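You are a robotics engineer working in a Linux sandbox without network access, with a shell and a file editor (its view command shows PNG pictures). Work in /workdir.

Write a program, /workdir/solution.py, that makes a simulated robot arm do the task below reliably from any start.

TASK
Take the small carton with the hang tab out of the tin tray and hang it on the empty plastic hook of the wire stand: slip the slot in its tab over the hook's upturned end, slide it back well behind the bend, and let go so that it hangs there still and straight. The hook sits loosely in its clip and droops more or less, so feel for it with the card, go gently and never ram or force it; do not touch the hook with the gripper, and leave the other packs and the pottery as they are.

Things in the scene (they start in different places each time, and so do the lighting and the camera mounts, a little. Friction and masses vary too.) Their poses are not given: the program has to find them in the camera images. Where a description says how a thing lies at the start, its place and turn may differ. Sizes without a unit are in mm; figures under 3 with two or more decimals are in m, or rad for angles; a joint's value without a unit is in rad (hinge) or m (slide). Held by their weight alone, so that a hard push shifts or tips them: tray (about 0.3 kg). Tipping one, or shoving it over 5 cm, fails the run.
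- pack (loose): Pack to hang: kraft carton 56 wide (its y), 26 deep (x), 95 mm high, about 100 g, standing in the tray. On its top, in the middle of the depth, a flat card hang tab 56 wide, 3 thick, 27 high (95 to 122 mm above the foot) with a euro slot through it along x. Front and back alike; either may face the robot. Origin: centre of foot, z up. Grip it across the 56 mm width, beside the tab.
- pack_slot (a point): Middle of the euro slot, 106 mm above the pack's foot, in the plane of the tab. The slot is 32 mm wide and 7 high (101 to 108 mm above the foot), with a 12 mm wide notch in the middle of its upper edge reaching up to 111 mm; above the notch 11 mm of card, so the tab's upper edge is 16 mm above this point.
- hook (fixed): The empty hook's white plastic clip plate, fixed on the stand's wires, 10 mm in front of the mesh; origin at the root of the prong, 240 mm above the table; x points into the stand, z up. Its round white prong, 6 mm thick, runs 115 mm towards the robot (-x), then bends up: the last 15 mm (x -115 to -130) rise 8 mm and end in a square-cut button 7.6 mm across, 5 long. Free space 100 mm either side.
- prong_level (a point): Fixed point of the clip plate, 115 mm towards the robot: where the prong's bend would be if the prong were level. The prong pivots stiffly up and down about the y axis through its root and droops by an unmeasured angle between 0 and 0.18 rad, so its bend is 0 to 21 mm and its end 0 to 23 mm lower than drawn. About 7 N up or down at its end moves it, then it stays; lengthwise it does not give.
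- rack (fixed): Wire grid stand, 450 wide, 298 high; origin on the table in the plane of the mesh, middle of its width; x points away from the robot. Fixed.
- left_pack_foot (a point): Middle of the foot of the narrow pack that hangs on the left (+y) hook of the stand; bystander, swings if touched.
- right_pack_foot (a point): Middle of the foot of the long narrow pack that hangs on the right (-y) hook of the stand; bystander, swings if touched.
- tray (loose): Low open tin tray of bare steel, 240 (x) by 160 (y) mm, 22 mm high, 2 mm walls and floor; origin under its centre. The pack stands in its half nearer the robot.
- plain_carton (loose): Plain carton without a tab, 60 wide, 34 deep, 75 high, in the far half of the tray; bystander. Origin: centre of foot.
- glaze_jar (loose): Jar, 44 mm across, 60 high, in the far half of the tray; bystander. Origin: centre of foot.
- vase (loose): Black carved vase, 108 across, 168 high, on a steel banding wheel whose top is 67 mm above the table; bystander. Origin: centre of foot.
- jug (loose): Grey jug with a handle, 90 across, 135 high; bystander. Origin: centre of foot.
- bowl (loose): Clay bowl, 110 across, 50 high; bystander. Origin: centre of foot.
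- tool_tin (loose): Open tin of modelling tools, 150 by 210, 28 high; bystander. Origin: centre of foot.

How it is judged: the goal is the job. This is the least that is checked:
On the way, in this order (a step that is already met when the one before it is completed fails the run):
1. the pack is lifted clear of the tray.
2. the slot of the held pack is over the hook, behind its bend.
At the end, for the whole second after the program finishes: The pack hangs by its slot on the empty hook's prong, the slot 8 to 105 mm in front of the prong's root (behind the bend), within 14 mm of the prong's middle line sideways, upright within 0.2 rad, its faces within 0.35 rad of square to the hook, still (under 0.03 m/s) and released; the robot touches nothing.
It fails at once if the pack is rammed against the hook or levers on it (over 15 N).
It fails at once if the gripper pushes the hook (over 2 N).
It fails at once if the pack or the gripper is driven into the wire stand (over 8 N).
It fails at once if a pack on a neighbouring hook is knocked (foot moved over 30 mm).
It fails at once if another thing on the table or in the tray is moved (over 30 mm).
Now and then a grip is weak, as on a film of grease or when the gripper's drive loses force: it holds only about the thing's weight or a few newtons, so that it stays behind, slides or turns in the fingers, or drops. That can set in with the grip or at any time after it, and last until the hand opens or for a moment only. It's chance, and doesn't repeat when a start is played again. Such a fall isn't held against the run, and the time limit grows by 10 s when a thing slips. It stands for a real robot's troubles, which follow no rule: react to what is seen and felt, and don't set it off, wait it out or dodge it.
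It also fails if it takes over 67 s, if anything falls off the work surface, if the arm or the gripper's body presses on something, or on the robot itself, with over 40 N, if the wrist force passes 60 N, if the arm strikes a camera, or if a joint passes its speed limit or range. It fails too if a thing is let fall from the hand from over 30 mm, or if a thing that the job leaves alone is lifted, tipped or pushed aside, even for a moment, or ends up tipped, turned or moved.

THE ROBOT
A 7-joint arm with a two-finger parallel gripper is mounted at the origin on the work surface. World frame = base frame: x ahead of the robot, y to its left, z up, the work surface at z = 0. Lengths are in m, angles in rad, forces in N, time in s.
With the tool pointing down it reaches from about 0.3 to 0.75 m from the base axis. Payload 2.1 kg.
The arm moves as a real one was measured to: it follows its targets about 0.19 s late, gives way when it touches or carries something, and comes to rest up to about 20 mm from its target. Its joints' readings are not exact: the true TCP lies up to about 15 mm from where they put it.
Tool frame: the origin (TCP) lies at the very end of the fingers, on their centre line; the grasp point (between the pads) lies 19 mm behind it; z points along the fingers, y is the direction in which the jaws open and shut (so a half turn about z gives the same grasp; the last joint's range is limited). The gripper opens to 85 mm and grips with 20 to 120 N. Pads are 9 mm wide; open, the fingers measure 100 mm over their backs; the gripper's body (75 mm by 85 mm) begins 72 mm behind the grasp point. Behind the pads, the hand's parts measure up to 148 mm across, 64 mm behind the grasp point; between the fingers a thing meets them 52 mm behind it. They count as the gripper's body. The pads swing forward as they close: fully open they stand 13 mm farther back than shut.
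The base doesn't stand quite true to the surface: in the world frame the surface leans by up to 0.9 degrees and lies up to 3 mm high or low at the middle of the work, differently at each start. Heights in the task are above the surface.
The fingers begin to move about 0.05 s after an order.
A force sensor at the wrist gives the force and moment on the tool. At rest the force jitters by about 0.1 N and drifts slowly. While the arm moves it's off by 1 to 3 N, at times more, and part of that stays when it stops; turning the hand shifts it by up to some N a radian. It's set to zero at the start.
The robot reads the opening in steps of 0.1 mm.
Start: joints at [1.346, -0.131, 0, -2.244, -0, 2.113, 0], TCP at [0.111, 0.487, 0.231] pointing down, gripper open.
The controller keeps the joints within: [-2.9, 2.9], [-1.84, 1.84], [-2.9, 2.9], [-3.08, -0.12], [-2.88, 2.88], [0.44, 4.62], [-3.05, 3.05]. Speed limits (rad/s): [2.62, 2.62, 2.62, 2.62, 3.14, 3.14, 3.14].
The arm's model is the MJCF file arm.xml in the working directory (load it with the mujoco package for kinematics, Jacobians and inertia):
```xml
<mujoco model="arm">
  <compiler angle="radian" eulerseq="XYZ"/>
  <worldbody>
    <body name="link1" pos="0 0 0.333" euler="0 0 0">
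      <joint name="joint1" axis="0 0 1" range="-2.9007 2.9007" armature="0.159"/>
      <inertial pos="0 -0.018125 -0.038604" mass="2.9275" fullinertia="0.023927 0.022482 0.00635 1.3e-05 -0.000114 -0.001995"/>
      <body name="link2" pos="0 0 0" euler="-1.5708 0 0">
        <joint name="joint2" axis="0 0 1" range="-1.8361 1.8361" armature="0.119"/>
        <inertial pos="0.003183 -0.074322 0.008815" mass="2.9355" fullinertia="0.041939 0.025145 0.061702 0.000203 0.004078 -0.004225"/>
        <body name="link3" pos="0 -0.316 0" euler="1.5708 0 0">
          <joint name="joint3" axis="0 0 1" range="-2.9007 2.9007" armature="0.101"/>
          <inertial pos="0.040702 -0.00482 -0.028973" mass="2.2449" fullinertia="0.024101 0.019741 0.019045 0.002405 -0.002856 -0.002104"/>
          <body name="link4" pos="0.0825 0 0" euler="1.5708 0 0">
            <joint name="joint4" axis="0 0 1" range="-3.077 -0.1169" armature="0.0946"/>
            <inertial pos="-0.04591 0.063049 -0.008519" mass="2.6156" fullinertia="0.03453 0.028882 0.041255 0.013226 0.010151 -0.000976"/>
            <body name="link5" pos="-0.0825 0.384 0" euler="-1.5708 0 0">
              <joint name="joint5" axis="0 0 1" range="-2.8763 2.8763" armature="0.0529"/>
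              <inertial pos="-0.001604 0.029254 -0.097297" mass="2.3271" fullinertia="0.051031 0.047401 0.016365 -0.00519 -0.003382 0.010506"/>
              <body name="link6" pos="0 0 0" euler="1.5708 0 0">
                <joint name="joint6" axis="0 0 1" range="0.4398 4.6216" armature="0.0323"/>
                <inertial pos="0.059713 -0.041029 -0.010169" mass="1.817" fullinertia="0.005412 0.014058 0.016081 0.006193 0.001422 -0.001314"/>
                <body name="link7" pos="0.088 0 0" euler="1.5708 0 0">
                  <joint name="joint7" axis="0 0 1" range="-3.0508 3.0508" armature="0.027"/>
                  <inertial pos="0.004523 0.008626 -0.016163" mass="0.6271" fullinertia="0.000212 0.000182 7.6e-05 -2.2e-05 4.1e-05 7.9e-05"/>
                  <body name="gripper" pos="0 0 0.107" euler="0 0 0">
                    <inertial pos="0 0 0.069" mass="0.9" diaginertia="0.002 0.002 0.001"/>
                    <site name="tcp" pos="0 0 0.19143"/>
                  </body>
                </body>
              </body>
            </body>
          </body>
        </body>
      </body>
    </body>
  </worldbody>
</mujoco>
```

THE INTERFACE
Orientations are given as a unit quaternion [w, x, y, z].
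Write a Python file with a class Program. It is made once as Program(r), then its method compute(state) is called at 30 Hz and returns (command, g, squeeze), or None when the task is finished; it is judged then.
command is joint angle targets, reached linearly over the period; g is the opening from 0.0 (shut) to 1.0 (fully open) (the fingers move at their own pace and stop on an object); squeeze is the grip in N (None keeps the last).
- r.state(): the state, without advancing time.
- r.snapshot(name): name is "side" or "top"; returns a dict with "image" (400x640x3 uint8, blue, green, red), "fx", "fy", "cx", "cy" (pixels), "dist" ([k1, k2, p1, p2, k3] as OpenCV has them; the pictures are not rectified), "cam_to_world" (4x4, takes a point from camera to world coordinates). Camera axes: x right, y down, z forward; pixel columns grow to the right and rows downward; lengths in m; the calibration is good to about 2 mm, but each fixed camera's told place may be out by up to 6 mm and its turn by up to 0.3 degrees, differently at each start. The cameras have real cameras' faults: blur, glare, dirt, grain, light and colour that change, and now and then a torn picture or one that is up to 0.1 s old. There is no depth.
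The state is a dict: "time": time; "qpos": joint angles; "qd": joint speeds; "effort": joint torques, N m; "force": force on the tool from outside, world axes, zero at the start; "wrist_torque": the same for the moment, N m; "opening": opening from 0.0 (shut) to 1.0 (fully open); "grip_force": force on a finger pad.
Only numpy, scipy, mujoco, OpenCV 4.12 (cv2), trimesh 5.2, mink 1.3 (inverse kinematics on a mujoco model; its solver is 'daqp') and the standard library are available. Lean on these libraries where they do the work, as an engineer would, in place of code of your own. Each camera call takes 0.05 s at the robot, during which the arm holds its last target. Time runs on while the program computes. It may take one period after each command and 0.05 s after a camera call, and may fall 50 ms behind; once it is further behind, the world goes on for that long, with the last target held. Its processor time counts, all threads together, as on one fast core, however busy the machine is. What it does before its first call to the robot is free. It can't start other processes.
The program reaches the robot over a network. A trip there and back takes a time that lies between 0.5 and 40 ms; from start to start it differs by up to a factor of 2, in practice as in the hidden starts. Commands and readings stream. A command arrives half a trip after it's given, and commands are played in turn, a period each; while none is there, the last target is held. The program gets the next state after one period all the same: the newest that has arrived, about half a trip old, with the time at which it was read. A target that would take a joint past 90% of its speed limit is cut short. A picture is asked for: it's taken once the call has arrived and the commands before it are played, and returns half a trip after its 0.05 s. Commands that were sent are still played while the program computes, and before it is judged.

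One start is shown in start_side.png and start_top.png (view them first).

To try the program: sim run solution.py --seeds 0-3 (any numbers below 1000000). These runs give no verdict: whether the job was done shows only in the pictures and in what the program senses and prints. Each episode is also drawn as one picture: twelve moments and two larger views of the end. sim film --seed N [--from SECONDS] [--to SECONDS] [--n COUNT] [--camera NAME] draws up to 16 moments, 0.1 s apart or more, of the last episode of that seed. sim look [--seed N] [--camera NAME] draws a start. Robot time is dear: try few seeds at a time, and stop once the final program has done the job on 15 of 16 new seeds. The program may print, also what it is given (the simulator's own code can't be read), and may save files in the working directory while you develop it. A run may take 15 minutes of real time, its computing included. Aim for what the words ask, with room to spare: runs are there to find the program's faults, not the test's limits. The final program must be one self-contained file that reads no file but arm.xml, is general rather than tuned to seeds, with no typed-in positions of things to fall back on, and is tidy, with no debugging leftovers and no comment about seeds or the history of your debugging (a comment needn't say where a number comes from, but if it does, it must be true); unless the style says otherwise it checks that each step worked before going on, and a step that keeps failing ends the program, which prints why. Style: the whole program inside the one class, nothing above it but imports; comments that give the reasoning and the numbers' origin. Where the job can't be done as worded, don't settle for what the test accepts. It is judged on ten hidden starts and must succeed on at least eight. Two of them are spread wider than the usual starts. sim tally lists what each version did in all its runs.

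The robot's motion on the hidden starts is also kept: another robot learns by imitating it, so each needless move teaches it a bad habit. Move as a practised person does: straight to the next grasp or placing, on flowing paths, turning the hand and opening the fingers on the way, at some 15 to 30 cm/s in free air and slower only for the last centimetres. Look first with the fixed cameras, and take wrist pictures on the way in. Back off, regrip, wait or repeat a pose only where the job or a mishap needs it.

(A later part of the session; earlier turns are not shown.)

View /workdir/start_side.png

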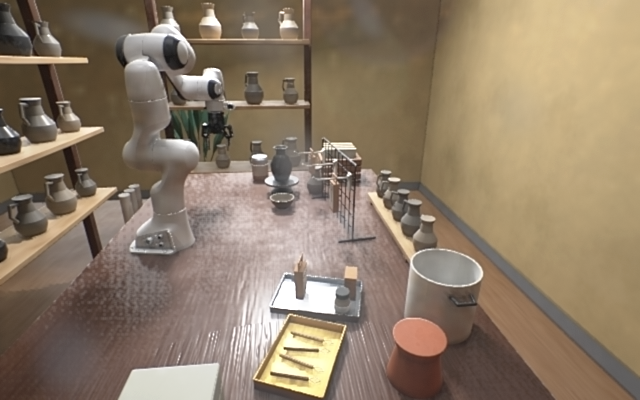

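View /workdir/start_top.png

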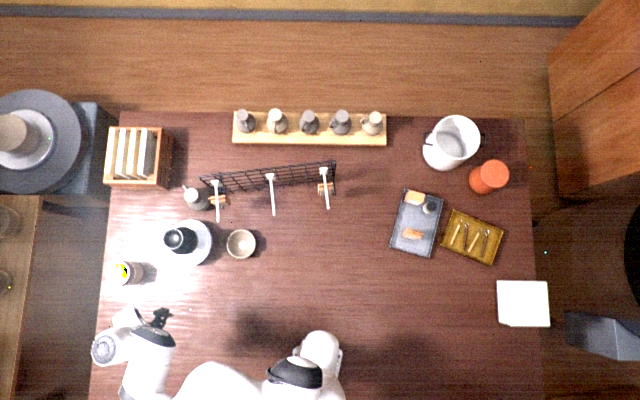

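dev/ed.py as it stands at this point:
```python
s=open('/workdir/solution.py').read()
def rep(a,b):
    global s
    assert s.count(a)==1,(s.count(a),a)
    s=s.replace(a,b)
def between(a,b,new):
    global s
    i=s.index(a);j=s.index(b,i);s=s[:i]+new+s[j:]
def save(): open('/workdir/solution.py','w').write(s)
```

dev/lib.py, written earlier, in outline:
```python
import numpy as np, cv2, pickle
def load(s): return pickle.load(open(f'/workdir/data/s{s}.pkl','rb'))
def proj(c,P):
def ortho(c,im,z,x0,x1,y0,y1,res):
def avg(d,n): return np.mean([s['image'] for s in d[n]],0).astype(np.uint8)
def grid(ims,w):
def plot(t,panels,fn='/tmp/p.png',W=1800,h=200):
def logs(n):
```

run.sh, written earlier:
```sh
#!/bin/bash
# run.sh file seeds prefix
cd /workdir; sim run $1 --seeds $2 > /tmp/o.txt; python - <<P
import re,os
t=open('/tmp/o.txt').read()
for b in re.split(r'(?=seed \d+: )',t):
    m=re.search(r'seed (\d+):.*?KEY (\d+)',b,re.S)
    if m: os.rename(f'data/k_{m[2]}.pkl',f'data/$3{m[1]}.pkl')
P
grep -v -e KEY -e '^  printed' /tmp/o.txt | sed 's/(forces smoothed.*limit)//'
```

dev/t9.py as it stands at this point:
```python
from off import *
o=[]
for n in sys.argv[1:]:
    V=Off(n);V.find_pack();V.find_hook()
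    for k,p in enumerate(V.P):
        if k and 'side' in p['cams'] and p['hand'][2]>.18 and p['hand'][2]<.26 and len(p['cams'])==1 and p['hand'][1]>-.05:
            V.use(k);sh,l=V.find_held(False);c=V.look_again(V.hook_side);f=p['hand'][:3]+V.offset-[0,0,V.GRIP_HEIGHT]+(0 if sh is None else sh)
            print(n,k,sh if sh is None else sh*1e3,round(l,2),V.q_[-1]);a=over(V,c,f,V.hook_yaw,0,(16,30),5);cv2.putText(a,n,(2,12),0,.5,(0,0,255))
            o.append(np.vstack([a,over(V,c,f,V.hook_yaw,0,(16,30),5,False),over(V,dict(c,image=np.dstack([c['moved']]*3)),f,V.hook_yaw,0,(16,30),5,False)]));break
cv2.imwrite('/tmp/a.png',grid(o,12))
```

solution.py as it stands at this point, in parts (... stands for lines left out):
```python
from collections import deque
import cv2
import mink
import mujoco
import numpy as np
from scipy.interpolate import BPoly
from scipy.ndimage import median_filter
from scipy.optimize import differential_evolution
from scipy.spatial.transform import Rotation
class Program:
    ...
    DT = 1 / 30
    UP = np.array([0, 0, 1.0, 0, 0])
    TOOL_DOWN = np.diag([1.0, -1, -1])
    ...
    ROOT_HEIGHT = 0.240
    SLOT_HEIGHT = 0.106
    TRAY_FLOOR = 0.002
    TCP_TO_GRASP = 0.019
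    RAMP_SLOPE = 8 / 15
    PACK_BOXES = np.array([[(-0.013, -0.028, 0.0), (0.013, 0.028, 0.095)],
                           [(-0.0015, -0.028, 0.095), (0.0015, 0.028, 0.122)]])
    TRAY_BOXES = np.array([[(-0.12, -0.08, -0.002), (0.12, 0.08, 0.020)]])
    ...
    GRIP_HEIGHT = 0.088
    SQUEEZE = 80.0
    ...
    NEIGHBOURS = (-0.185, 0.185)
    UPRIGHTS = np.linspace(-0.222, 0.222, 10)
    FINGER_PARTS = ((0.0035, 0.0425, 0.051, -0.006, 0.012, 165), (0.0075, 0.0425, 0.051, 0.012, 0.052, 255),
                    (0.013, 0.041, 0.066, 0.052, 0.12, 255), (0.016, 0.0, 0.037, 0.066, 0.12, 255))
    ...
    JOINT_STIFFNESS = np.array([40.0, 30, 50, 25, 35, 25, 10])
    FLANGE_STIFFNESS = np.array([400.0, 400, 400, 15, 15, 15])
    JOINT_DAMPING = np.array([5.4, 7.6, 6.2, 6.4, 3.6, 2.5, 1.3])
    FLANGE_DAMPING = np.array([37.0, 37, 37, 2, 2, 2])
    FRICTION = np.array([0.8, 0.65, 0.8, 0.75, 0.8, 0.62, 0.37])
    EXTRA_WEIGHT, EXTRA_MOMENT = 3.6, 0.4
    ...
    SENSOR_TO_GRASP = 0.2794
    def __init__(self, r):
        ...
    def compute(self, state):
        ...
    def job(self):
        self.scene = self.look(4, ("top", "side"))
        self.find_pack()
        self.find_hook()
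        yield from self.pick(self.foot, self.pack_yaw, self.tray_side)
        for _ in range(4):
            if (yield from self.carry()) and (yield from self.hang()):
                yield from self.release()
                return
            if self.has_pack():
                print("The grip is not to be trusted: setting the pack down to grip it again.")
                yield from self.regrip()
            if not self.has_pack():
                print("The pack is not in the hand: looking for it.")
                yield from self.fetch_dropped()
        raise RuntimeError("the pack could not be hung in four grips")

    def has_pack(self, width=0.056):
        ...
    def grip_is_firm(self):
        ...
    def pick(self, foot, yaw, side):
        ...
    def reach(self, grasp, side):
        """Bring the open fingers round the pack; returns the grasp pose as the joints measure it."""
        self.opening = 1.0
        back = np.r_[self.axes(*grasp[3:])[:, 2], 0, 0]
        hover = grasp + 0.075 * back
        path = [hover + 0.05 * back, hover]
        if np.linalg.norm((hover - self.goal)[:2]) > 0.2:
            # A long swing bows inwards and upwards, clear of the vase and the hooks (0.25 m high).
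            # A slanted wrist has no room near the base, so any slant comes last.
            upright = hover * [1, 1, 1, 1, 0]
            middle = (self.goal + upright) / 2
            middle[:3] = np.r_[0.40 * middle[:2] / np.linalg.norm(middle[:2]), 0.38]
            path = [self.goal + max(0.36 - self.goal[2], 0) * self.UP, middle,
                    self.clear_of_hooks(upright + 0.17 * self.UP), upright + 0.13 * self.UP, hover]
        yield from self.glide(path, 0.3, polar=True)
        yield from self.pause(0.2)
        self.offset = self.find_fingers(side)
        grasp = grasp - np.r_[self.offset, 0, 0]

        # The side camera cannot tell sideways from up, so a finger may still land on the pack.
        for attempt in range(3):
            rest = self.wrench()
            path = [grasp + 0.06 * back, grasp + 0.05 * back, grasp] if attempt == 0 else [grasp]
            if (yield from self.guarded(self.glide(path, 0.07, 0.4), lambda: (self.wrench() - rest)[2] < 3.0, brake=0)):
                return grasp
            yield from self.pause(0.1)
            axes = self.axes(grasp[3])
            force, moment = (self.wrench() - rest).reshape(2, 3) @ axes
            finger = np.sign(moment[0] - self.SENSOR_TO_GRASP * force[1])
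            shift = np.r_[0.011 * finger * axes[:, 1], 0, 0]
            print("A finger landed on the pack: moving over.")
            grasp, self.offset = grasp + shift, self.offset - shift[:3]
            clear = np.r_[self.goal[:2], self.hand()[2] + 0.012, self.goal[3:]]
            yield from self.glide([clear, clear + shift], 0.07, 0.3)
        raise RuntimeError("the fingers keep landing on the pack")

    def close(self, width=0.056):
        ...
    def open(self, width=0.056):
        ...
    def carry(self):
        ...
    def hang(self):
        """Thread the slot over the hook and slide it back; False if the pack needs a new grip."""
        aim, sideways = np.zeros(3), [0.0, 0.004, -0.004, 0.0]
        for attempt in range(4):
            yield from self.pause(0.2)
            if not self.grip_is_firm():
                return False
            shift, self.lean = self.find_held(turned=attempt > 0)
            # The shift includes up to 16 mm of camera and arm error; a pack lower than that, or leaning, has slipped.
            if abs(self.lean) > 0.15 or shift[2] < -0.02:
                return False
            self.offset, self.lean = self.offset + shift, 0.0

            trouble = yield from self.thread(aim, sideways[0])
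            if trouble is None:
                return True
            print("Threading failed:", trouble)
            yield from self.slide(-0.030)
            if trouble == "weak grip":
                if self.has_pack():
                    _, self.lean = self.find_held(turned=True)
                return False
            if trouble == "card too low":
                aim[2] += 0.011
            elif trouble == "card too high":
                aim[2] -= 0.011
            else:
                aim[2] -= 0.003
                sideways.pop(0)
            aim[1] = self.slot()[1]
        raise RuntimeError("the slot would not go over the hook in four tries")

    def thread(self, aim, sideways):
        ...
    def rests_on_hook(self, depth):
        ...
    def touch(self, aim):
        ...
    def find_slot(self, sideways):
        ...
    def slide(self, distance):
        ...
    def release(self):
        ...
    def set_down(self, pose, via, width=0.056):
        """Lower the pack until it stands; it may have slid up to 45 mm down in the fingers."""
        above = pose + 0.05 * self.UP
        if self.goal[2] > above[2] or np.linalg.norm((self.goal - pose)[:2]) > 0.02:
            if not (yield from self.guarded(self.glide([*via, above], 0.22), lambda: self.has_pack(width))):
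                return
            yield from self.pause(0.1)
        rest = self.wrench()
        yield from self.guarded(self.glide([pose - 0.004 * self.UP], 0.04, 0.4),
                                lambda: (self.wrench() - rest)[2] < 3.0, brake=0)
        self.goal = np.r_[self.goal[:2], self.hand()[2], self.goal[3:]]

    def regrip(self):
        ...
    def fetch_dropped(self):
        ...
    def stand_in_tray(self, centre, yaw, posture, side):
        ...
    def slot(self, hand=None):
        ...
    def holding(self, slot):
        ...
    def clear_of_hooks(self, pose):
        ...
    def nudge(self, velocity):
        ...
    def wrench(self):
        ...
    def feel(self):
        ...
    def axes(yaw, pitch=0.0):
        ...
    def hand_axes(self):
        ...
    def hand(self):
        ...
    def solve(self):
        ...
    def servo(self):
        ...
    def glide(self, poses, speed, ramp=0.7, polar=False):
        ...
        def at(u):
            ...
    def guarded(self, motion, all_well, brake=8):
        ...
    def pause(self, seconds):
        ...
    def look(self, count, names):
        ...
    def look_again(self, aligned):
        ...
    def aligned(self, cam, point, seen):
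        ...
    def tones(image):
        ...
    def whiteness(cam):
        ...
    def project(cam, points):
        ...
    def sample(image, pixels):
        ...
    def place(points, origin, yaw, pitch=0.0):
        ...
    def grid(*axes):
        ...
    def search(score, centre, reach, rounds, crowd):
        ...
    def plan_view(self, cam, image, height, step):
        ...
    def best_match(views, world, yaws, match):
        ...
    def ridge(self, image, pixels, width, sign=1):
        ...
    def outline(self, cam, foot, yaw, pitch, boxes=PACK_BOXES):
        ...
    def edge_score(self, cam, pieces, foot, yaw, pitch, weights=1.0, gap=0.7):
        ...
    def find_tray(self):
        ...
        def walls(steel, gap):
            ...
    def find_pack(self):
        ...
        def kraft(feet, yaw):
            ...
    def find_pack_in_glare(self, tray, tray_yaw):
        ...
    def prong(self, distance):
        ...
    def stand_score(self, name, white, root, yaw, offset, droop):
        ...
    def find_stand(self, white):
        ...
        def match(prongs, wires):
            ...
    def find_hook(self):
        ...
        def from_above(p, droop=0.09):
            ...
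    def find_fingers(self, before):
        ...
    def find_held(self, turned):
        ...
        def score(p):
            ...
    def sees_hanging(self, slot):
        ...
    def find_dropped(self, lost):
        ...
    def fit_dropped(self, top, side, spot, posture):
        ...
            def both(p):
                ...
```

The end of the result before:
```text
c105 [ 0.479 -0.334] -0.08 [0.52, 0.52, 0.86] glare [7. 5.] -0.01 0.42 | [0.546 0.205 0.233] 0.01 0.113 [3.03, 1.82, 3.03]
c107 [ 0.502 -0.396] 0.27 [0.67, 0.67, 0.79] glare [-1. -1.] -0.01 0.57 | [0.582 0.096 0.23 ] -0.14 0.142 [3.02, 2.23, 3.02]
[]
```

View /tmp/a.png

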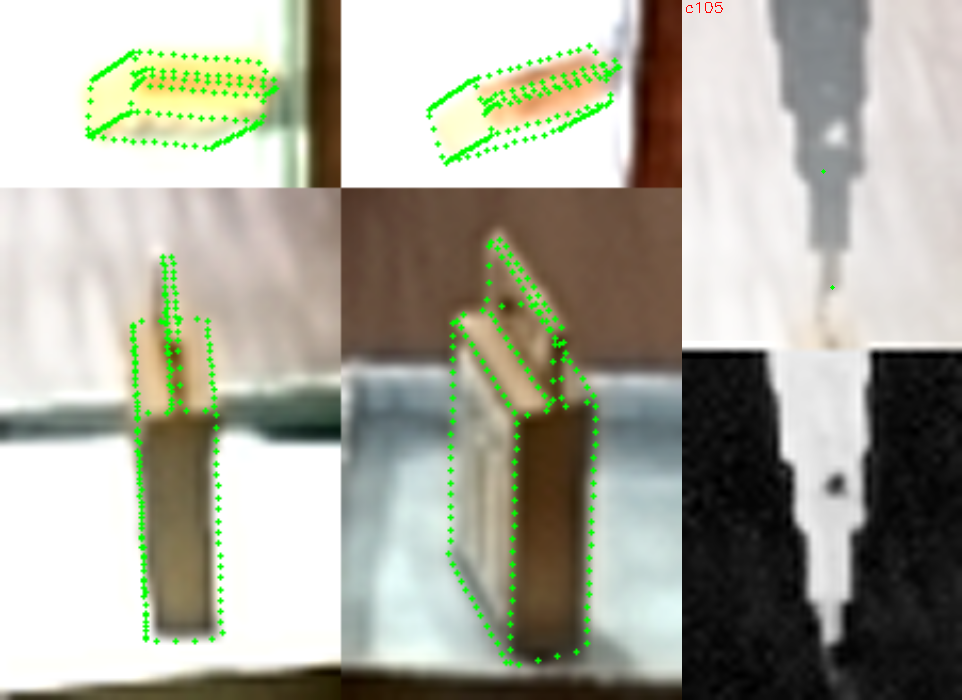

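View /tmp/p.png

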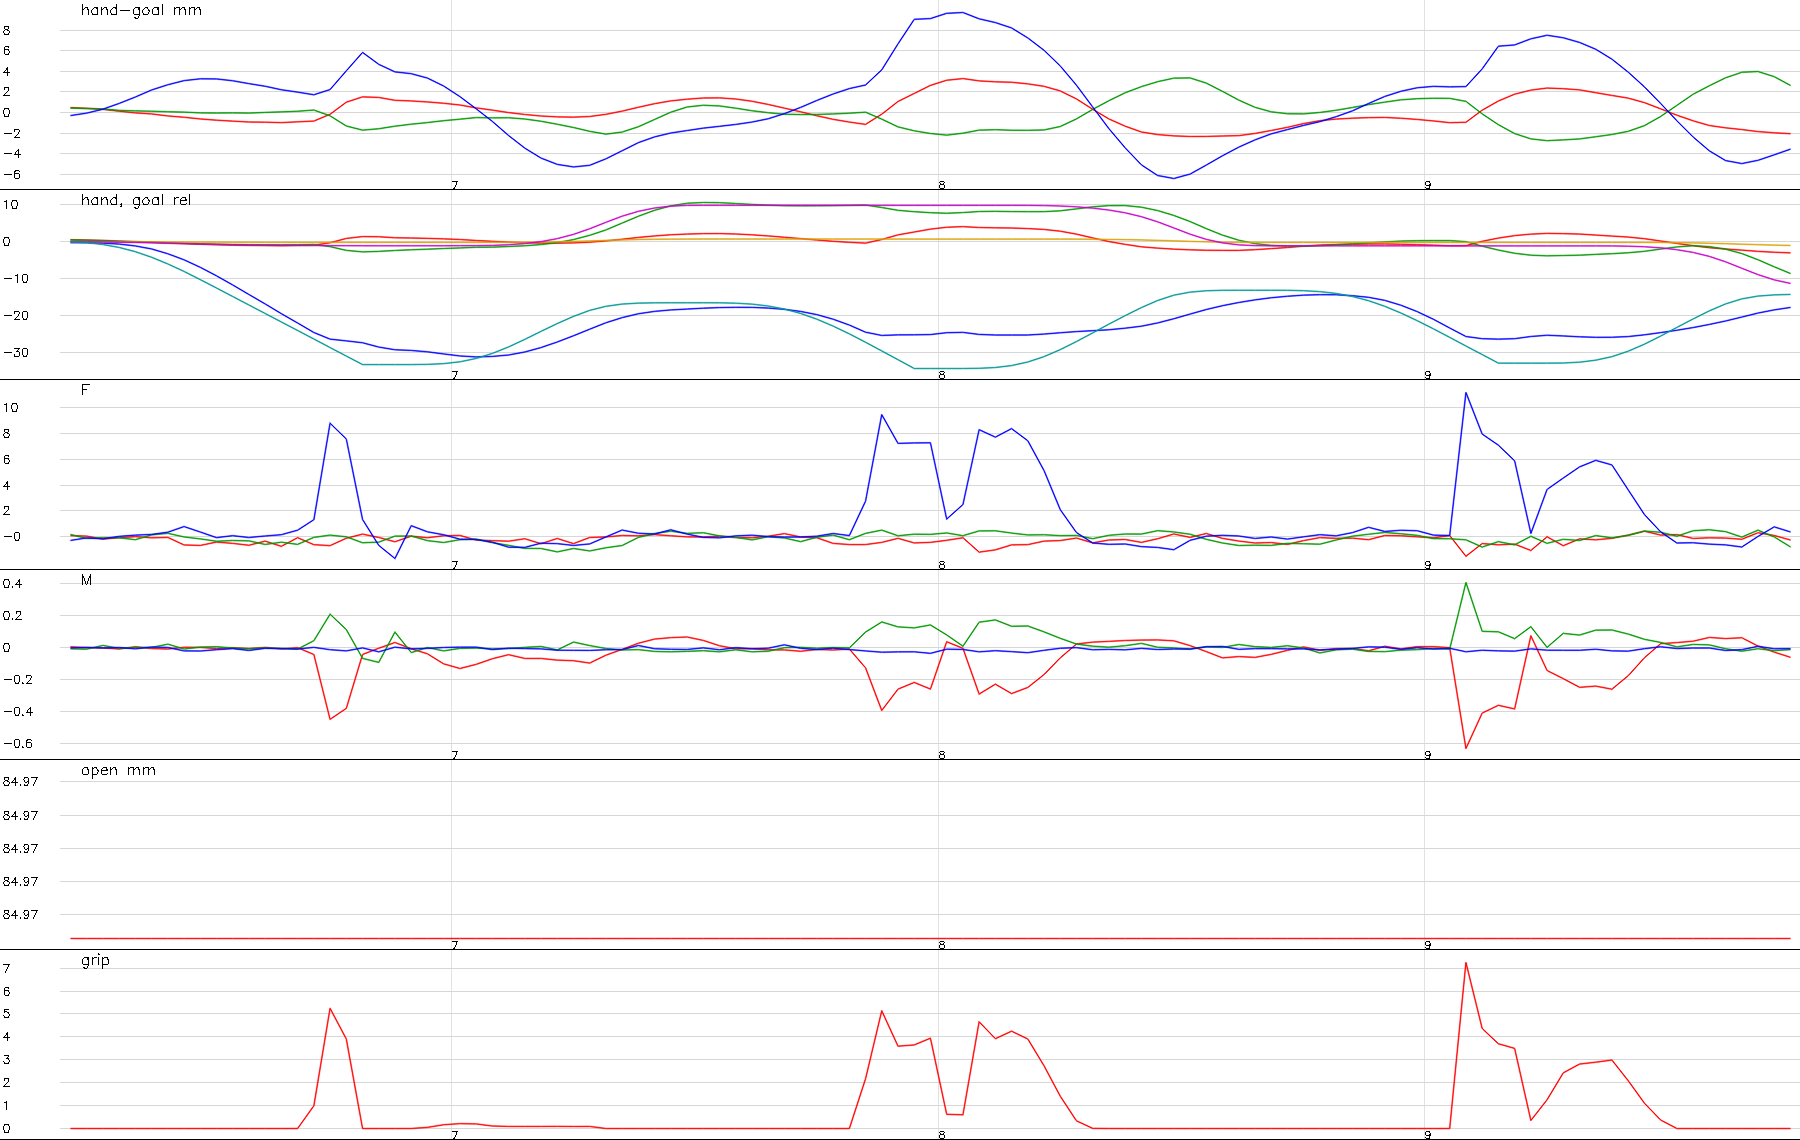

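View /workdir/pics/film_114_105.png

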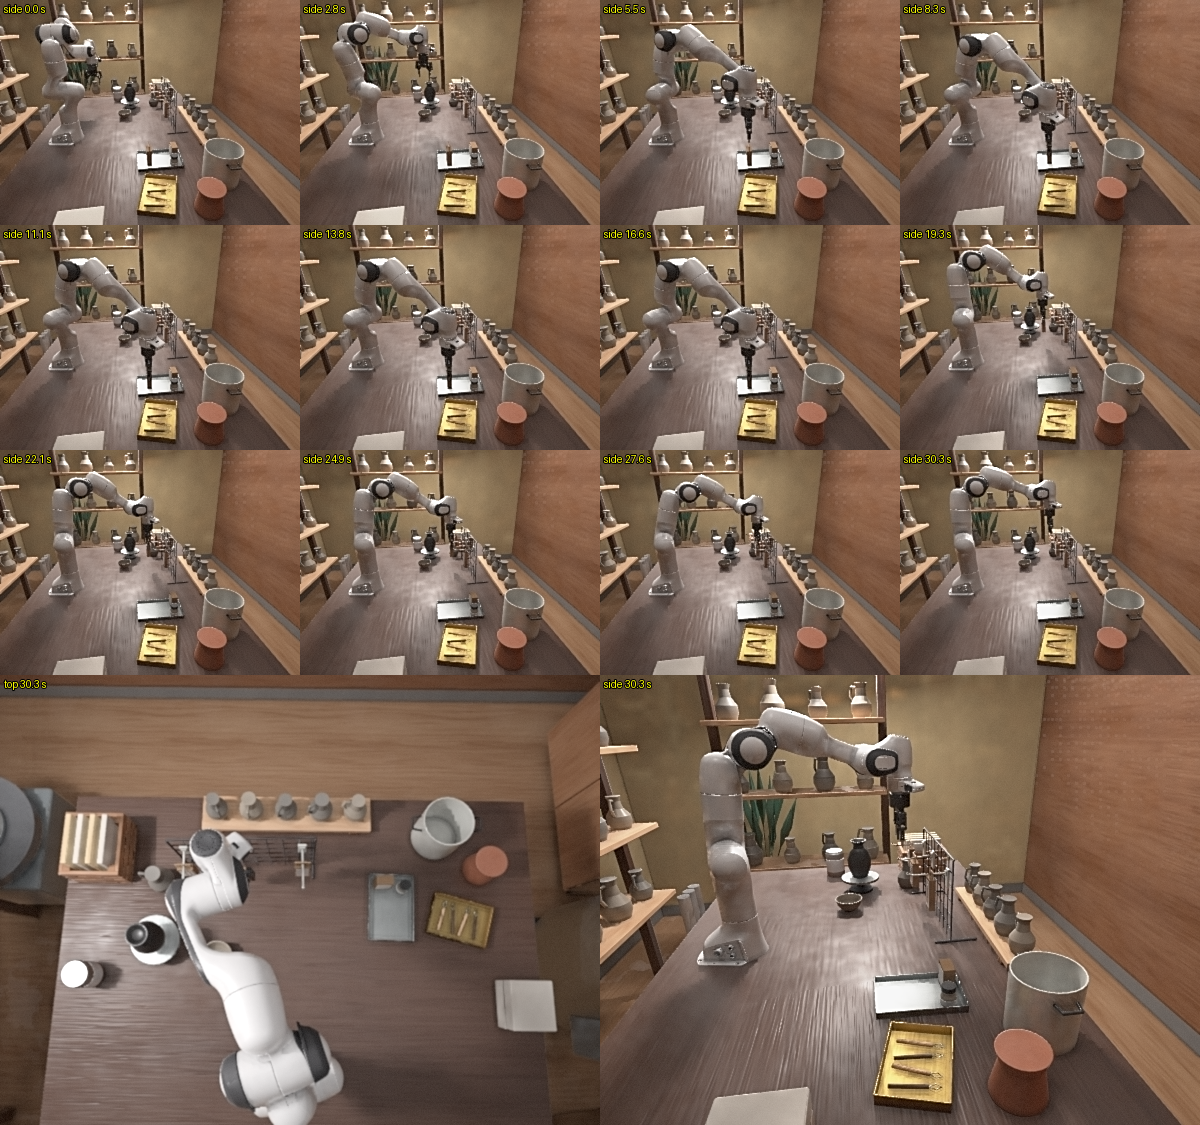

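```bash
cd /workdir/dev; python - <<'E'
from ed import *
rep("        for attempt in range(3):\n            rest","        for attempt in range(4):\n            rest")
rep('''            yield from self.pause(0.1)
            axes = self.axes(grasp[3])
''','''            # The moment tells which finger it is, but only now: it may slide off the next instant.
            axes = self.axes(grasp[3])
''')
rep('''            clear = np.r_[self.goal[:2], self.hand()[2] + 0.012, self.goal[3:]]
            yield from self.glide([clear, clear + shift], 0.07, 0.3)
''','''            clear = np.r_[self.goal[:2], self.hand()[2] + 0.012, self.goal[3:]]
            yield from self.glide([clear, clear, clear + shift], 0.07, 0.3)
''')
rep('''                print("The grip is not to be trusted: setting the pack down to grip it again.")
''','''                print(f"The grip is not to be trusted ({self.state['grip_force']:.0f} N on the pads): gripping again.")
''')
save()
from lib import *
L,P=logs('c105');F=L['force'];M=L['wrist_torque'];t=L['time']
for a in (6.5,7.7,8.9):
    i=np.argmax(t>a);j=i+np.argmax(F[i:,2]-F[i,2]>3);f=F[j]-F[i];m=M[j]-M[i];print(f,m,(m[0]-.2794*f[1])/f[2])
E
cd ..; cat solution.py dev/devlog.py > dev/cur.py; dev/run.sh dev/cur.py 105 c; sim tally | tail -5
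```

```text
[-0.27555042  0.47119396  8.85416354] [-4.40854601e-01  2.02949679e-01  1.16466507e-04] -0.06465954598232827
[-0.41697149  0.88968543  9.46972642] [-0.36949133  0.15834042 -0.024131  ] -0.06526792955325297
[-1.60931835 -0.57024791 10.75846533] [-0.6371699   0.43111623 -0.02843733] -0.04441550151811014
seed 105: ran (22.3 s, 0.86 s of it while the program computed)
  peaks : {'wrist_N': 4.91, 'joint_speed': 0.31}
    0.5 tip [546.27 205.19 233.32] 0.01 0.11 pack [ 479.14 -334.2 ] -0.08 [0.52, 0.52, 0.86, 3.03, 1.82, 3.03]
    6.0 fingers [0.25 1.72 1.44]
    8.2 closed 53.5 84.02 first 84.97
    11.6 held [-4.83 -0.06  2.22] -0.02 0.68
    15.7 touch [-7.54 -0.15 -6.96] moved [  4.56 -12.13  10.08] None
    18.3 slid [ 6.105e+01  3.000e-02 -9.200e-01] [1.33 0.64 1.48] True grip 84.08
    The pack hangs on the hook.
seed 105 drawn, picture: /workdir/pics/film_117_105.png
1 run
version 11, dev/cur.py: 3 runs, on seeds 15,17-18; peak wrist force 14 N, highest fall 92 mm, largest shift of a thing to be left alone 0 mm
version 12, solution.py: 10 runs, on seeds 100-109; peak wrist force 10 N, highest fall 1 mm, largest shift of a thing to be left alone 0 mm
version 13, dev/cur.py: 2 runs, on seeds 105,107; peak wrist force 8 N, highest fall 0 mm, largest shift of a thing to be left alone 0 mm
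version 14, dev/cur.py: 1 runs, on seeds 105; peak wrist force 5 N, highest fall 0 mm, largest shift of a thing to be left alone 0 mm
The program as it stands hasn't run.
```

```bash
cd /workdir/dev; python - <<'E'
from lib import *
np.set_printoptions(linewidth=220,suppress=True,precision=2)
L,P=logs('c105');i=np.argmax(L['grip_force']>40);s=slice(i-16,i+10)
for x in (np.round(L['grip_force'][s],1),np.round(L['opening'][s]*85,1),np.round((L['goal'][s,2]-L['goal'][i,2])*1e3,2),L['force'][s,1],L['force'][s,2],(L['hand']-L['goal'])[s,1]*1e3):print(x)
import glob
r=[]
for f in sorted(glob.glob('/workdir/data/[cdw]*.pkl')):
    n=f.split('/')[-1][:-4];L,P=logs(n);i=np.argmax(L['grip_force']>48);z=L['goal'][:,2];j=i+np.argmax(abs(z[i:]-z[i])>1e-6);r.append((n,int(j-i)))
print(r)
E
```

```text
[ 0.3  0.2  0.2  0.2  0.   0.   0.   0.   0.   0.   0.   0.   0.   0.   0.  23.4 83.7 83.7 83.9 83.9 83.9 84.  84.  84.  84.  84. ]
[85.  85.  85.  85.  82.8 80.3 77.8 75.2 72.7 70.1 67.5 65.  62.4 59.9 57.4 55.1 53.5 53.5 53.5 53.5 53.5 53.5 53.5 53.5 53.5 53.5]
[0.   0.   0.   0.   0.   0.   0.   0.   0.   0.   0.   0.   0.   0.   0.   0.   0.   0.   0.   0.   0.   0.02 0.1  0.32 0.78 1.6 ]
[-1.15 -0.91 -1.07 -0.96 -0.45 -0.06 -0.26 -0.17 -0.03 -0.25 -0.3  -0.14 -0.17 -0.21 -0.28 -1.24 -0.29 -0.62 -1.15 -0.77 -0.52 -0.54 -0.41 -0.45 -0.6  -0.67]
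[ 0.25  0.67  0.63  0.39  0.21 -0.24 -0.07 -0.21 -0.   -0.1  -0.12  0.04 -0.01  0.19  0.15  1.1  -0.37 -0.47  0.81  1.83  2.12  2.41  2.53  2.39  2.28  1.75]
[-0.58 -0.57 -0.54 -0.49 -0.53 -0.55 -0.55 -0.51 -0.45 -0.43 -0.35 -0.29 -0.24 -0.18 -0.13 -0.27 -0.39 -0.28 -0.06  0.04  0.02  0.03  0.01  0.03  0.04  0.02]
[('c10', 5), ('c105', 5), ('c107', 5), ('c11', 5), ('c20', 5), ('c21', 5), ('c22', 5), ('c23', 5), ('c24', 5), ('c25', 5), ('c26', 5), ('c27', 5), ('c28', 5), ('c29', 5), ('c30', 5), ('c31', 6), ('c4', 5), ('c5', 6), ('c6', 5), ('c7', 6), ('c8', 5), ('c9', 5), ('d12', 5), ('d13', 5), ('d14', 5), ('d15', 5), ('d16', 5), ('d17', 5), ('d18', 5), ('d19', 5), ('w31', 5), ('w32', 5), ('w33', 5), ('w34', 5)]
```

```bash
cd /workdir/dev; python - <<'E'
from ed import *
rep("        for _ in range(4):\n            if (yield from self.carry())","        for _ in range(5):\n            if (yield from self.carry())")
rep("in four grips","in five grips")
save()
E
cd ..; md5sum solution.py; sim run solution.py --seeds 110-117 | sed 's/(forces smoothed.*limit)//' | grep -v '^  printed'
```

```text
73d3bf437594b8af09901033f6d50764  solution.py
seed 110: ran (20.73 s, 0.87 s of it while the program computed)
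  peaks : {'wrist_N': 4.52, 'joint_speed': 0.33}
    The pack hangs on the hook.
seed 111: ran (21.52 s, 0.89 s of it while the program computed)
  peaks : {'wrist_N': 4.67, 'joint_speed': 0.26}
    The pack hangs on the hook.
seed 112: ran (20.36 s, 0.88 s of it while the program computed)
  peaks : {'wrist_N': 5.14, 'joint_speed': 0.27}
    The pack hangs on the hook.
seed 113: ran (21.9 s, 0.86 s of it while the program computed)
  peaks : {'wrist_N': 4.79, 'joint_speed': 0.34}
    The pack hangs on the hook.
seed 114: ran (21.17 s, 0.73 s of it while the program computed)
  peaks : {'wrist_N': 4.31, 'joint_speed': 0.3}
    The pack hangs on the hook.
seed 115: ran (23.78 s, 0.76 s of it while the program computed)
  peaks : {'wrist_N': 7.97, 'joint_speed': 0.27}
    The grip is not to be trusted (12 N on the pads): gripping again.
    The pack hangs on the hook.
seed 116: ran (23.01 s, 0.81 s of it while the program computed)
  peaks : {'wrist_N': 7.18, 'joint_speed': 0.33}
    The grip is not to be trusted (18 N on the pads): gripping again.
    The pack hangs on the hook.
seed 117: ran (21.78 s, 0.81 s of it while the program computed)
  peaks : {'wrist_N': 3.9, 'joint_speed': 0.39}
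    The pack hangs on the hook.
seed 110 drawn, picture: /workdir/pics/film_125_110.png
seed 111 drawn, picture: /workdir/pics/film_125_111.png
seed 112 drawn, picture: /workdir/pics/film_125_112.png
seed 113 drawn, picture: /workdir/pics/film_125_113.png
seed 114 drawn, picture: /workdir/pics/film_125_114.png
seed 115 drawn, picture: /workdir/pics/film_125_115.png
seed 116 drawn, picture: /workdir/pics/film_125_116.png
seed 117 drawn, picture: /workdir/pics/film_125_117.png
8 run
```

```bash
cd /workdir/dev; python - <<'E'
from lib import *
np.set_printoptions(linewidth=220,suppress=True,precision=1)
for n in ('a2','b2','c26'):
    L,P=logs(n);g=L['grip_force'];i=np.argmax(L['opening']*85<55);print(n,L['time'][i]);print(g[i-2:i+14]);print(g[i:i+200:6]);print(L['opening'][i:i+200:6]*85)
E
cd ..; cat solution.py dev/devlog.py > dev/cur.py; dev/run.sh dev/cur.py 118-121 c
```

```text
a2 7.1417
[ 0.2  0.2 83.9 83.8 83.8 83.8 83.8 83.8 83.8 84.3 84.  83.9 83.9 83.9 83.9 83.9]
[83.9 83.8 83.9 83.9 83.8 83.8 83.9 83.8 83.9 83.9 84.  83.9 83.9 84.  84.  84.  83.9 83.9 83.9 83.9 83.9 83.9 83.9 83.9 83.9 83.9 83.9 83.9 83.9 83.9 83.9 84.  84.  84. ]
[53.8 53.8 53.8 53.8 53.8 53.8 53.8 53.8 53.8 53.8 53.8 53.8 53.8 53.8 53.8 53.8 53.8 53.8 53.8 53.8 53.8 53.8 53.8 53.8 53.8 53.8 53.8 53.8 53.8 53.8 53.8 53.8 53.8 53.8]
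b2 7.6167
[ 0.1  5.4 53.4 82.8 82.7 82.8 82.8 84.4 85.2 36.3 27.7 25.4 24.7 24.6 24.5 24.5]
[53.4 85.2 24.5 24.5 24.5 24.5 24.5 24.5 24.5 24.5 24.5 24.5 24.5 24.5 24.5 24.5 24.5 24.5 24.5 24.5 24.5 24.5 24.3 24.3 24.2 23.4 22.7 24.6 24.6 24.7 24.7 24.7 24.7 24.5]
[54.8 53.5 55.  55.  55.  55.  55.  55.  55.  55.  55.  55.  55.  55.  55.  55.  55.  55.  55.  55.  55.  55.  55.  55.  55.  55.  55.  55.  54.9 54.9 54.9 54.9 54.9 54.9]
c26 7.95
[ 0.9  1.  42.1 83.7 83.6 83.8 83.9 83.8 84.  84.  84.  84.  84.  84.  83.9 83.7]
[42.1 84.  83.9 83.7 83.7 83.7 83.7 83.7 83.7 72.3 83.9 83.9 83.9 83.9 83.9 83.9 83.9 83.9 83.9 83.9 83.9 83.9 83.9 83.9 83.9 83.9 83.9 83.9 83.9 84.4  0.   0.   0.   0. ]
[54.6 53.4 53.4 53.4 53.4 53.4 53.4 53.4 53.4 53.7 53.3 53.3 53.3 53.3 53.3 53.3 53.3 53.3 53.3 53.3 53.3 53.3 53.3 53.3 53.3 53.3 53.3 53.3 53.3 53.3 70.2 85.  85.  85. ]
seed 118: ran (21.97 s, 0.82 s of it while the program computed)
  peaks : {'wrist_N': 4.48, 'joint_speed': 0.34}
    0.5 tip [510.38  76.04 225.78] 0.09 0.17 pack [ 470.01 -388.4 ] 0.29 [0.68, 0.68, 0.78, 3.36, 1.79, 3.37]
    6.2 fingers [-5.24 -0.1  -0.5 ]
    8.3 closed 53.3 83.97 first 61.73
    11.4 held [-3.59 -0.32 -2.73] 0.01 0.64
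    15.4 touch [-3.61 -0.03 -7.  ] moved [ 4.65 -3.76 10.86] None
    18.0 slid [61.09  0.    2.38] [1.06 0.18 1.73] True grip 84.11
    The pack hangs on the hook.
seed 119: ran (21.42 s, 1.02 s of it while the program computed)
  peaks : {'wrist_N': 4.13, 'joint_speed': 0.34}
    0.5 tip [546.58   4.54 226.2 ] -0.08 0.17 pack [ 502.1  -338.46] -0.79 [0.57, 0.6, 0.79, 0.58, 0.59, 2.73, 2.38, 2.74]
    6.3 fingers [-7.23  7.25  5.13]
    8.5 closed 53.3 83.7 first 71.98
    11.4 held [ 2.22 -0.19 -0.88] 0.0 0.49
    15.0 touch [-2.27  0.14 -7.04] moved [ 4.14 -2.63  8.85] None
    17.5 slid [61.02  0.32  2.09] [1.32 0.15 2.62] True grip 84.39
    The pack hangs on the hook.
seed 120: ran (19.82 s, 0.77 s of it while the program computed)
  peaks : {'wrist_N': 4.54, 'joint_speed': 0.35}
    0.5 tip [533.05 107.36 229.5 ] -0.12 0.14 pack [ 478.23 -251.75] -0.16 [0.62, 0.63, 0.77, 3.02, 1.92, 3.03]
    5.6 fingers [-4.32 -4.11 -4.19]
    7.7 closed 53.2 83.75 first 61.73
    10.6 held [-4.34  0.54  1.34] 0.02 0.65
    13.8 touch [-3.75  0.02 -7.08] moved [4.83 0.89 8.06] None
    16.4 slid [60.64  0.3  -0.25] [1.01 0.76 2.41] True grip 84.19
    The pack hangs on the hook.
seed 121: ran (22.14 s, 0.88 s of it while the program computed)
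  peaks : {'wrist_N': 4.15, 'joint_speed': 0.33}
    0.5 tip [545.62 180.38 230.09] 0.01 0.14 pack [ 503.14 -242.74] -0.09 [0.67, 0.67, 0.82, 2.55, 1.7, 2.55]
    5.8 fingers [-10.81  -2.11  -2.99]
    7.9 closed 53.3 83.73 first 59.9
    11.0 held [-0.57 -0.   -3.34] 0.01 0.7
    15.4 touch [ 1.27 -0.1  -6.93] moved [ 4.63 -0.04 14.68] None
    18.0 slid [61.05  0.14 -2.02] [0.6  0.48 1.5 ] True grip 84.06
    The pack hangs on the hook.
seed 118 drawn, picture: /workdir/pics/film_129_118.png
seed 119 drawn, picture: /workdir/pics/film_129_119.png
seed 120 drawn, picture: /workdir/pics/film_129_120.png
seed 121 drawn, picture: /workdir/pics/film_129_121.png
4 run
```

```bash
cd /workdir; sim run solution.py --seeds 122-125 | sed 's/(forces smoothed.*limit)//' | grep -v '^  printed'; sim tally | tail -4; python - <<'E'
import cv2,glob,numpy as np
o=[]
for s in range(110,126):
    f=sorted(glob.glob(f'pics/film_*_{s}.png'))[-1];a=cv2.imread(f)[675:,600:]
    c=cv2.resize(a[125:325,220:400],None,fx=1.9,fy=1.9,interpolation=cv2.INTER_CUBIC);cv2.putText(c,str(s),(4,18),0,.6,(0,255,0),2);o.append(c)
o+= [o[0]*0]*2
cv2.imwrite('/tmp/a.png',np.vstack([np.hstack(o[i:i+6]) for i in (0,6,12)]))
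E
```

View /tmp/a.png

```text
seed 122: ran (21.31 s, 0.84 s of it while the program computed)
  peaks : {'wrist_N': 4.6, 'joint_speed': 0.34}
    The pack hangs on the hook.
seed 123: ran (23.42 s, 0.85 s of it while the program computed)
  peaks : {'wrist_N': 6.98, 'joint_speed': 0.25}
    The grip is not to be trusted (23 N on the pads): gripping again.
    Stopped: the prong took the pack's weight, but the side camera does not see it hanging
seed 124: ran (22.01 s, 0.84 s of it while the program computed)
  peaks : {'wrist_N': 4.03, 'joint_speed': 0.36}
    The pack hangs on the hook.
seed 125: ran (20.38 s, 0.88 s of it while the program computed)
  peaks : {'wrist_N': 4.57, 'joint_speed': 0.33}
    The pack hangs on the hook.
seed 122 drawn, picture: /workdir/pics/film_133_122.png
seed 123 drawn, picture: /workdir/pics/film_133_123.png
seed 124 drawn, picture: /workdir/pics/film_133_124.png
seed 125 drawn, picture: /workdir/pics/film_133_125.png
4 run
version 13, dev/cur.py: 2 runs, on seeds 105,107; peak wrist force 8 N, highest fall 0 mm, largest shift of a thing to be left alone 0 mm
version 14, dev/cur.py: 1 runs, on seeds 105; peak wrist force 5 N, highest fall 0 mm, largest shift of a thing to be left alone 0 mm
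version 15, solution.py as it stands: 12 runs, on seeds 110-117,122-125; peak wrist force 8 N, highest fall 1 mm, largest shift of a thing to be left alone 0 mm
version 16, dev/cur.py: 4 runs, on seeds 118-121; peak wrist force 4 N, highest fall 0 mm, largest shift of a thing to be left alone 0 mm
```

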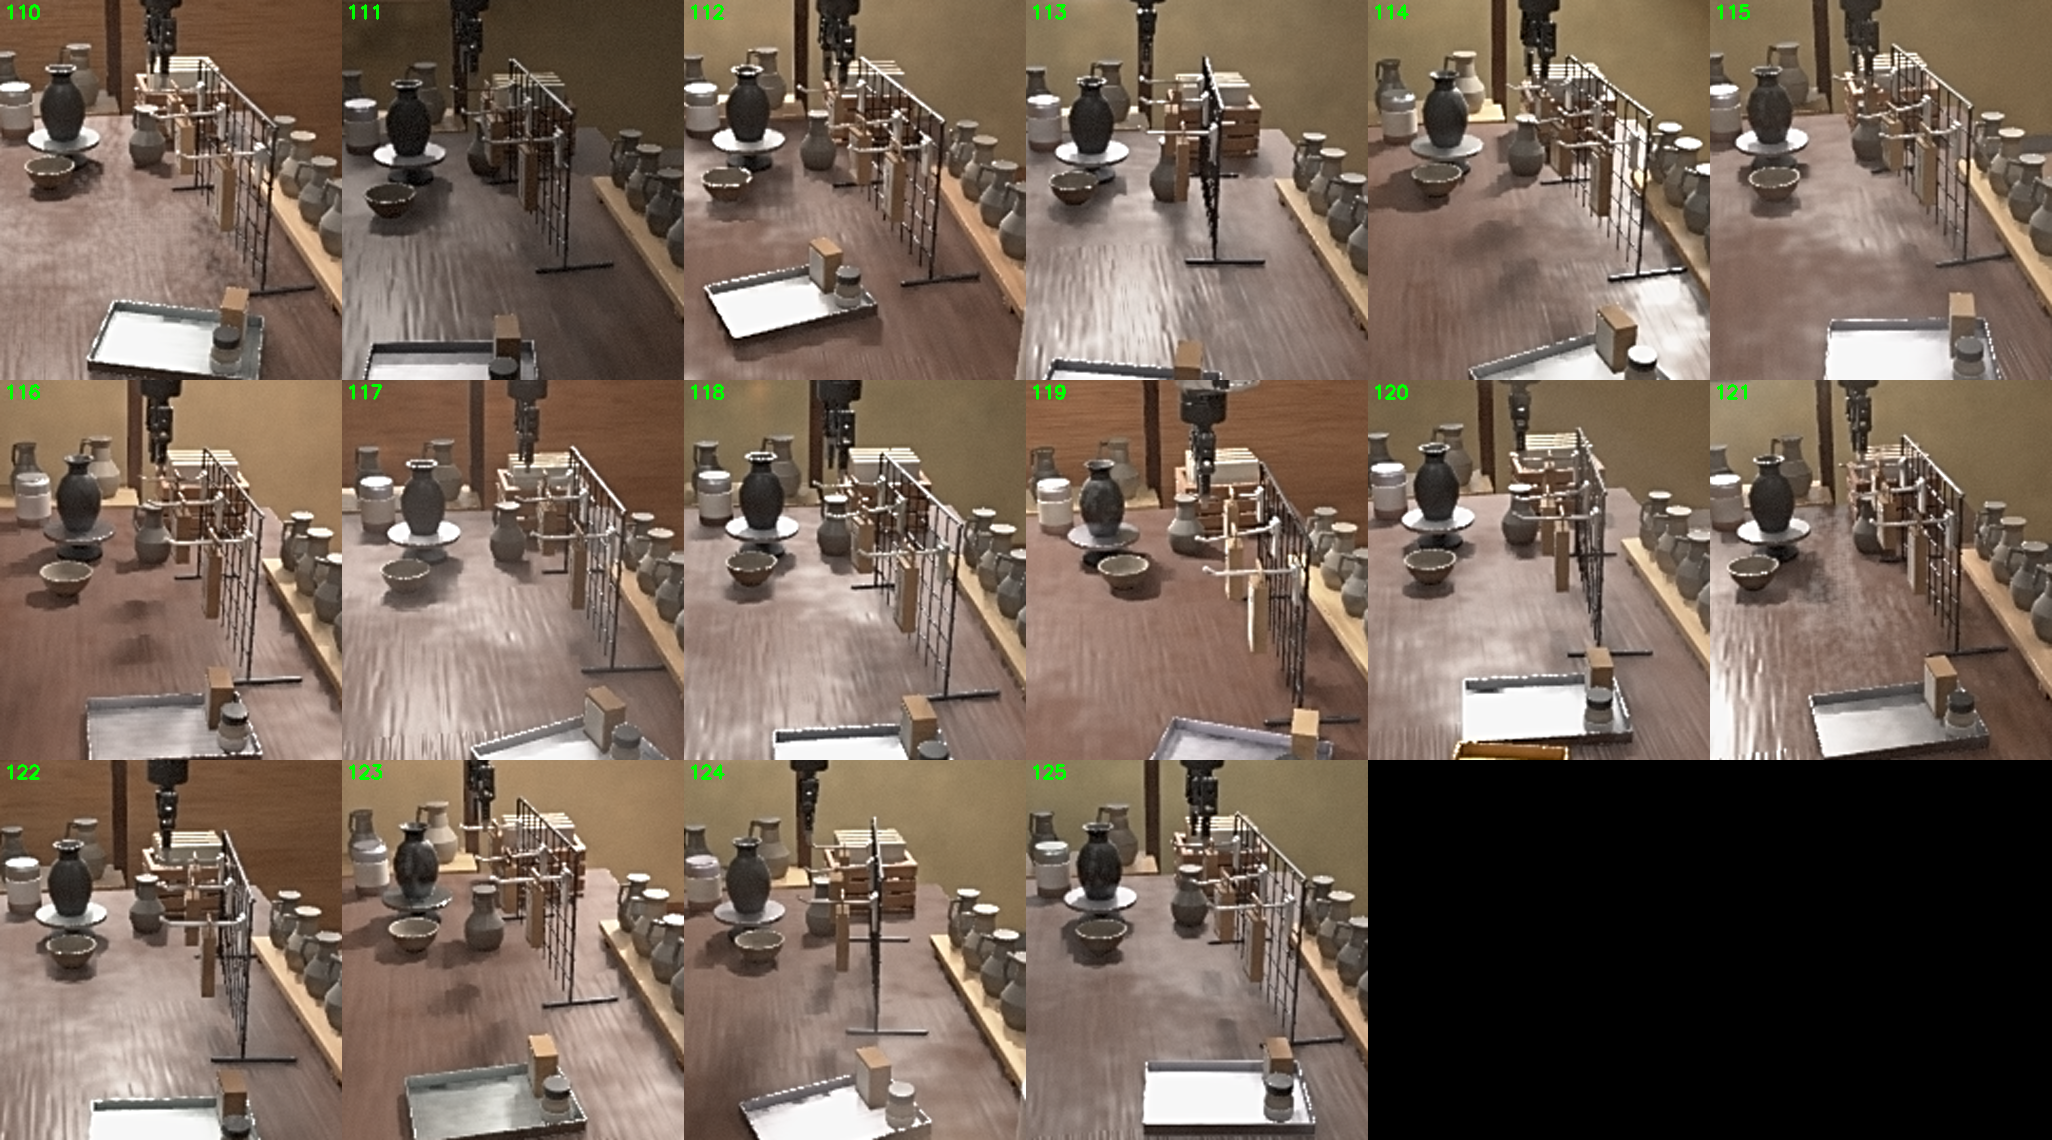

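```bash
cd /workdir; sim look --seed 123 --camera side; sim film --seed 123 --from 23.3 --to 23.4 --n 1 --camera side; ls -t pics | head -3; python - <<'E'
import cv2,glob,os,numpy as np
f=sorted(glob.glob('pics/*'),key=os.path.getmtime)[-2:];o=[]
for x in f:
    a=cv2.imread(x);print(x,a.shape);h,w=a.shape[:2];o.append(cv2.resize(a[int(.33*h):int(.56*h),int(.45*w):int(.62*w)],(700,700),interpolation=2))
cv2.imwrite('/tmp/a.png',np.hstack(o))
E
```

View /tmp/a.png

```text
picture: /workdir/pics/look_4.png
picture: /workdir/pics/part_1_123.png
part_1_123.png
look_4.png
film_133_125.png
pics/look_4.png (400, 640, 3)
pics/part_1_123.png (450, 1200, 3)
```

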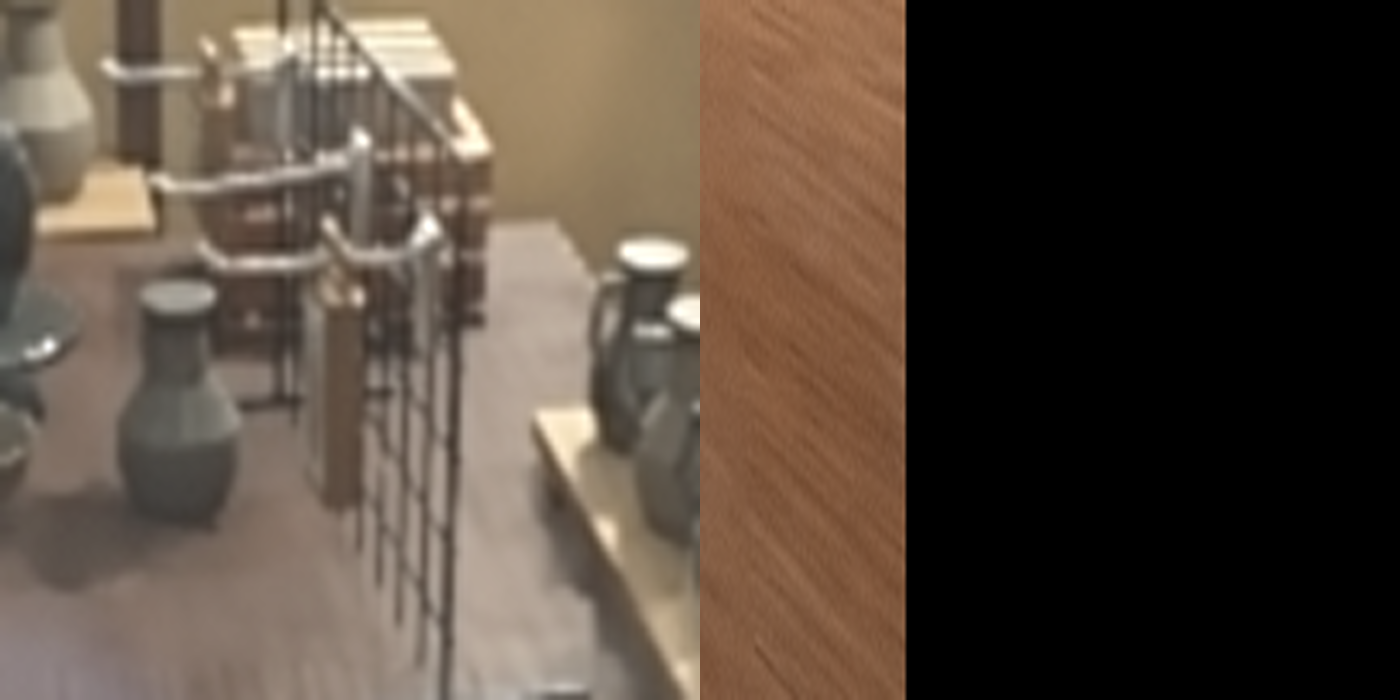

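```bash
cd /workdir; python - <<'E'
import cv2,numpy as np
a=cv2.imread('pics/part_1_123.png')[140:260,265:365]
cv2.imwrite('/tmp/a.png',cv2.resize(a,None,fx=7,fy=7,interpolation=2))
E
md5sum solution.py; grep -n -i -E "seed|debug|dev/" solution.py; head -12 solution.py
```

View /tmp/a.png

```text
73d3bf437594b8af09901033f6d50764  solution.py
from collections import deque

import cv2
import mink
import mujoco
import numpy as np
from scipy.interpolate import BPoly
from scipy.ndimage import median_filter
from scipy.optimize import differential_evolution
from scipy.spatial.transform import Rotation
```

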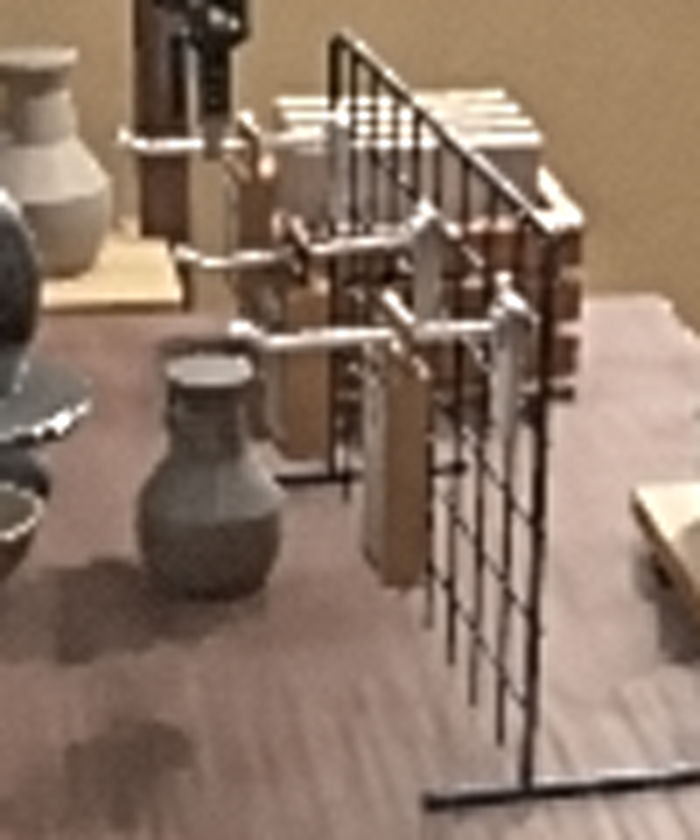

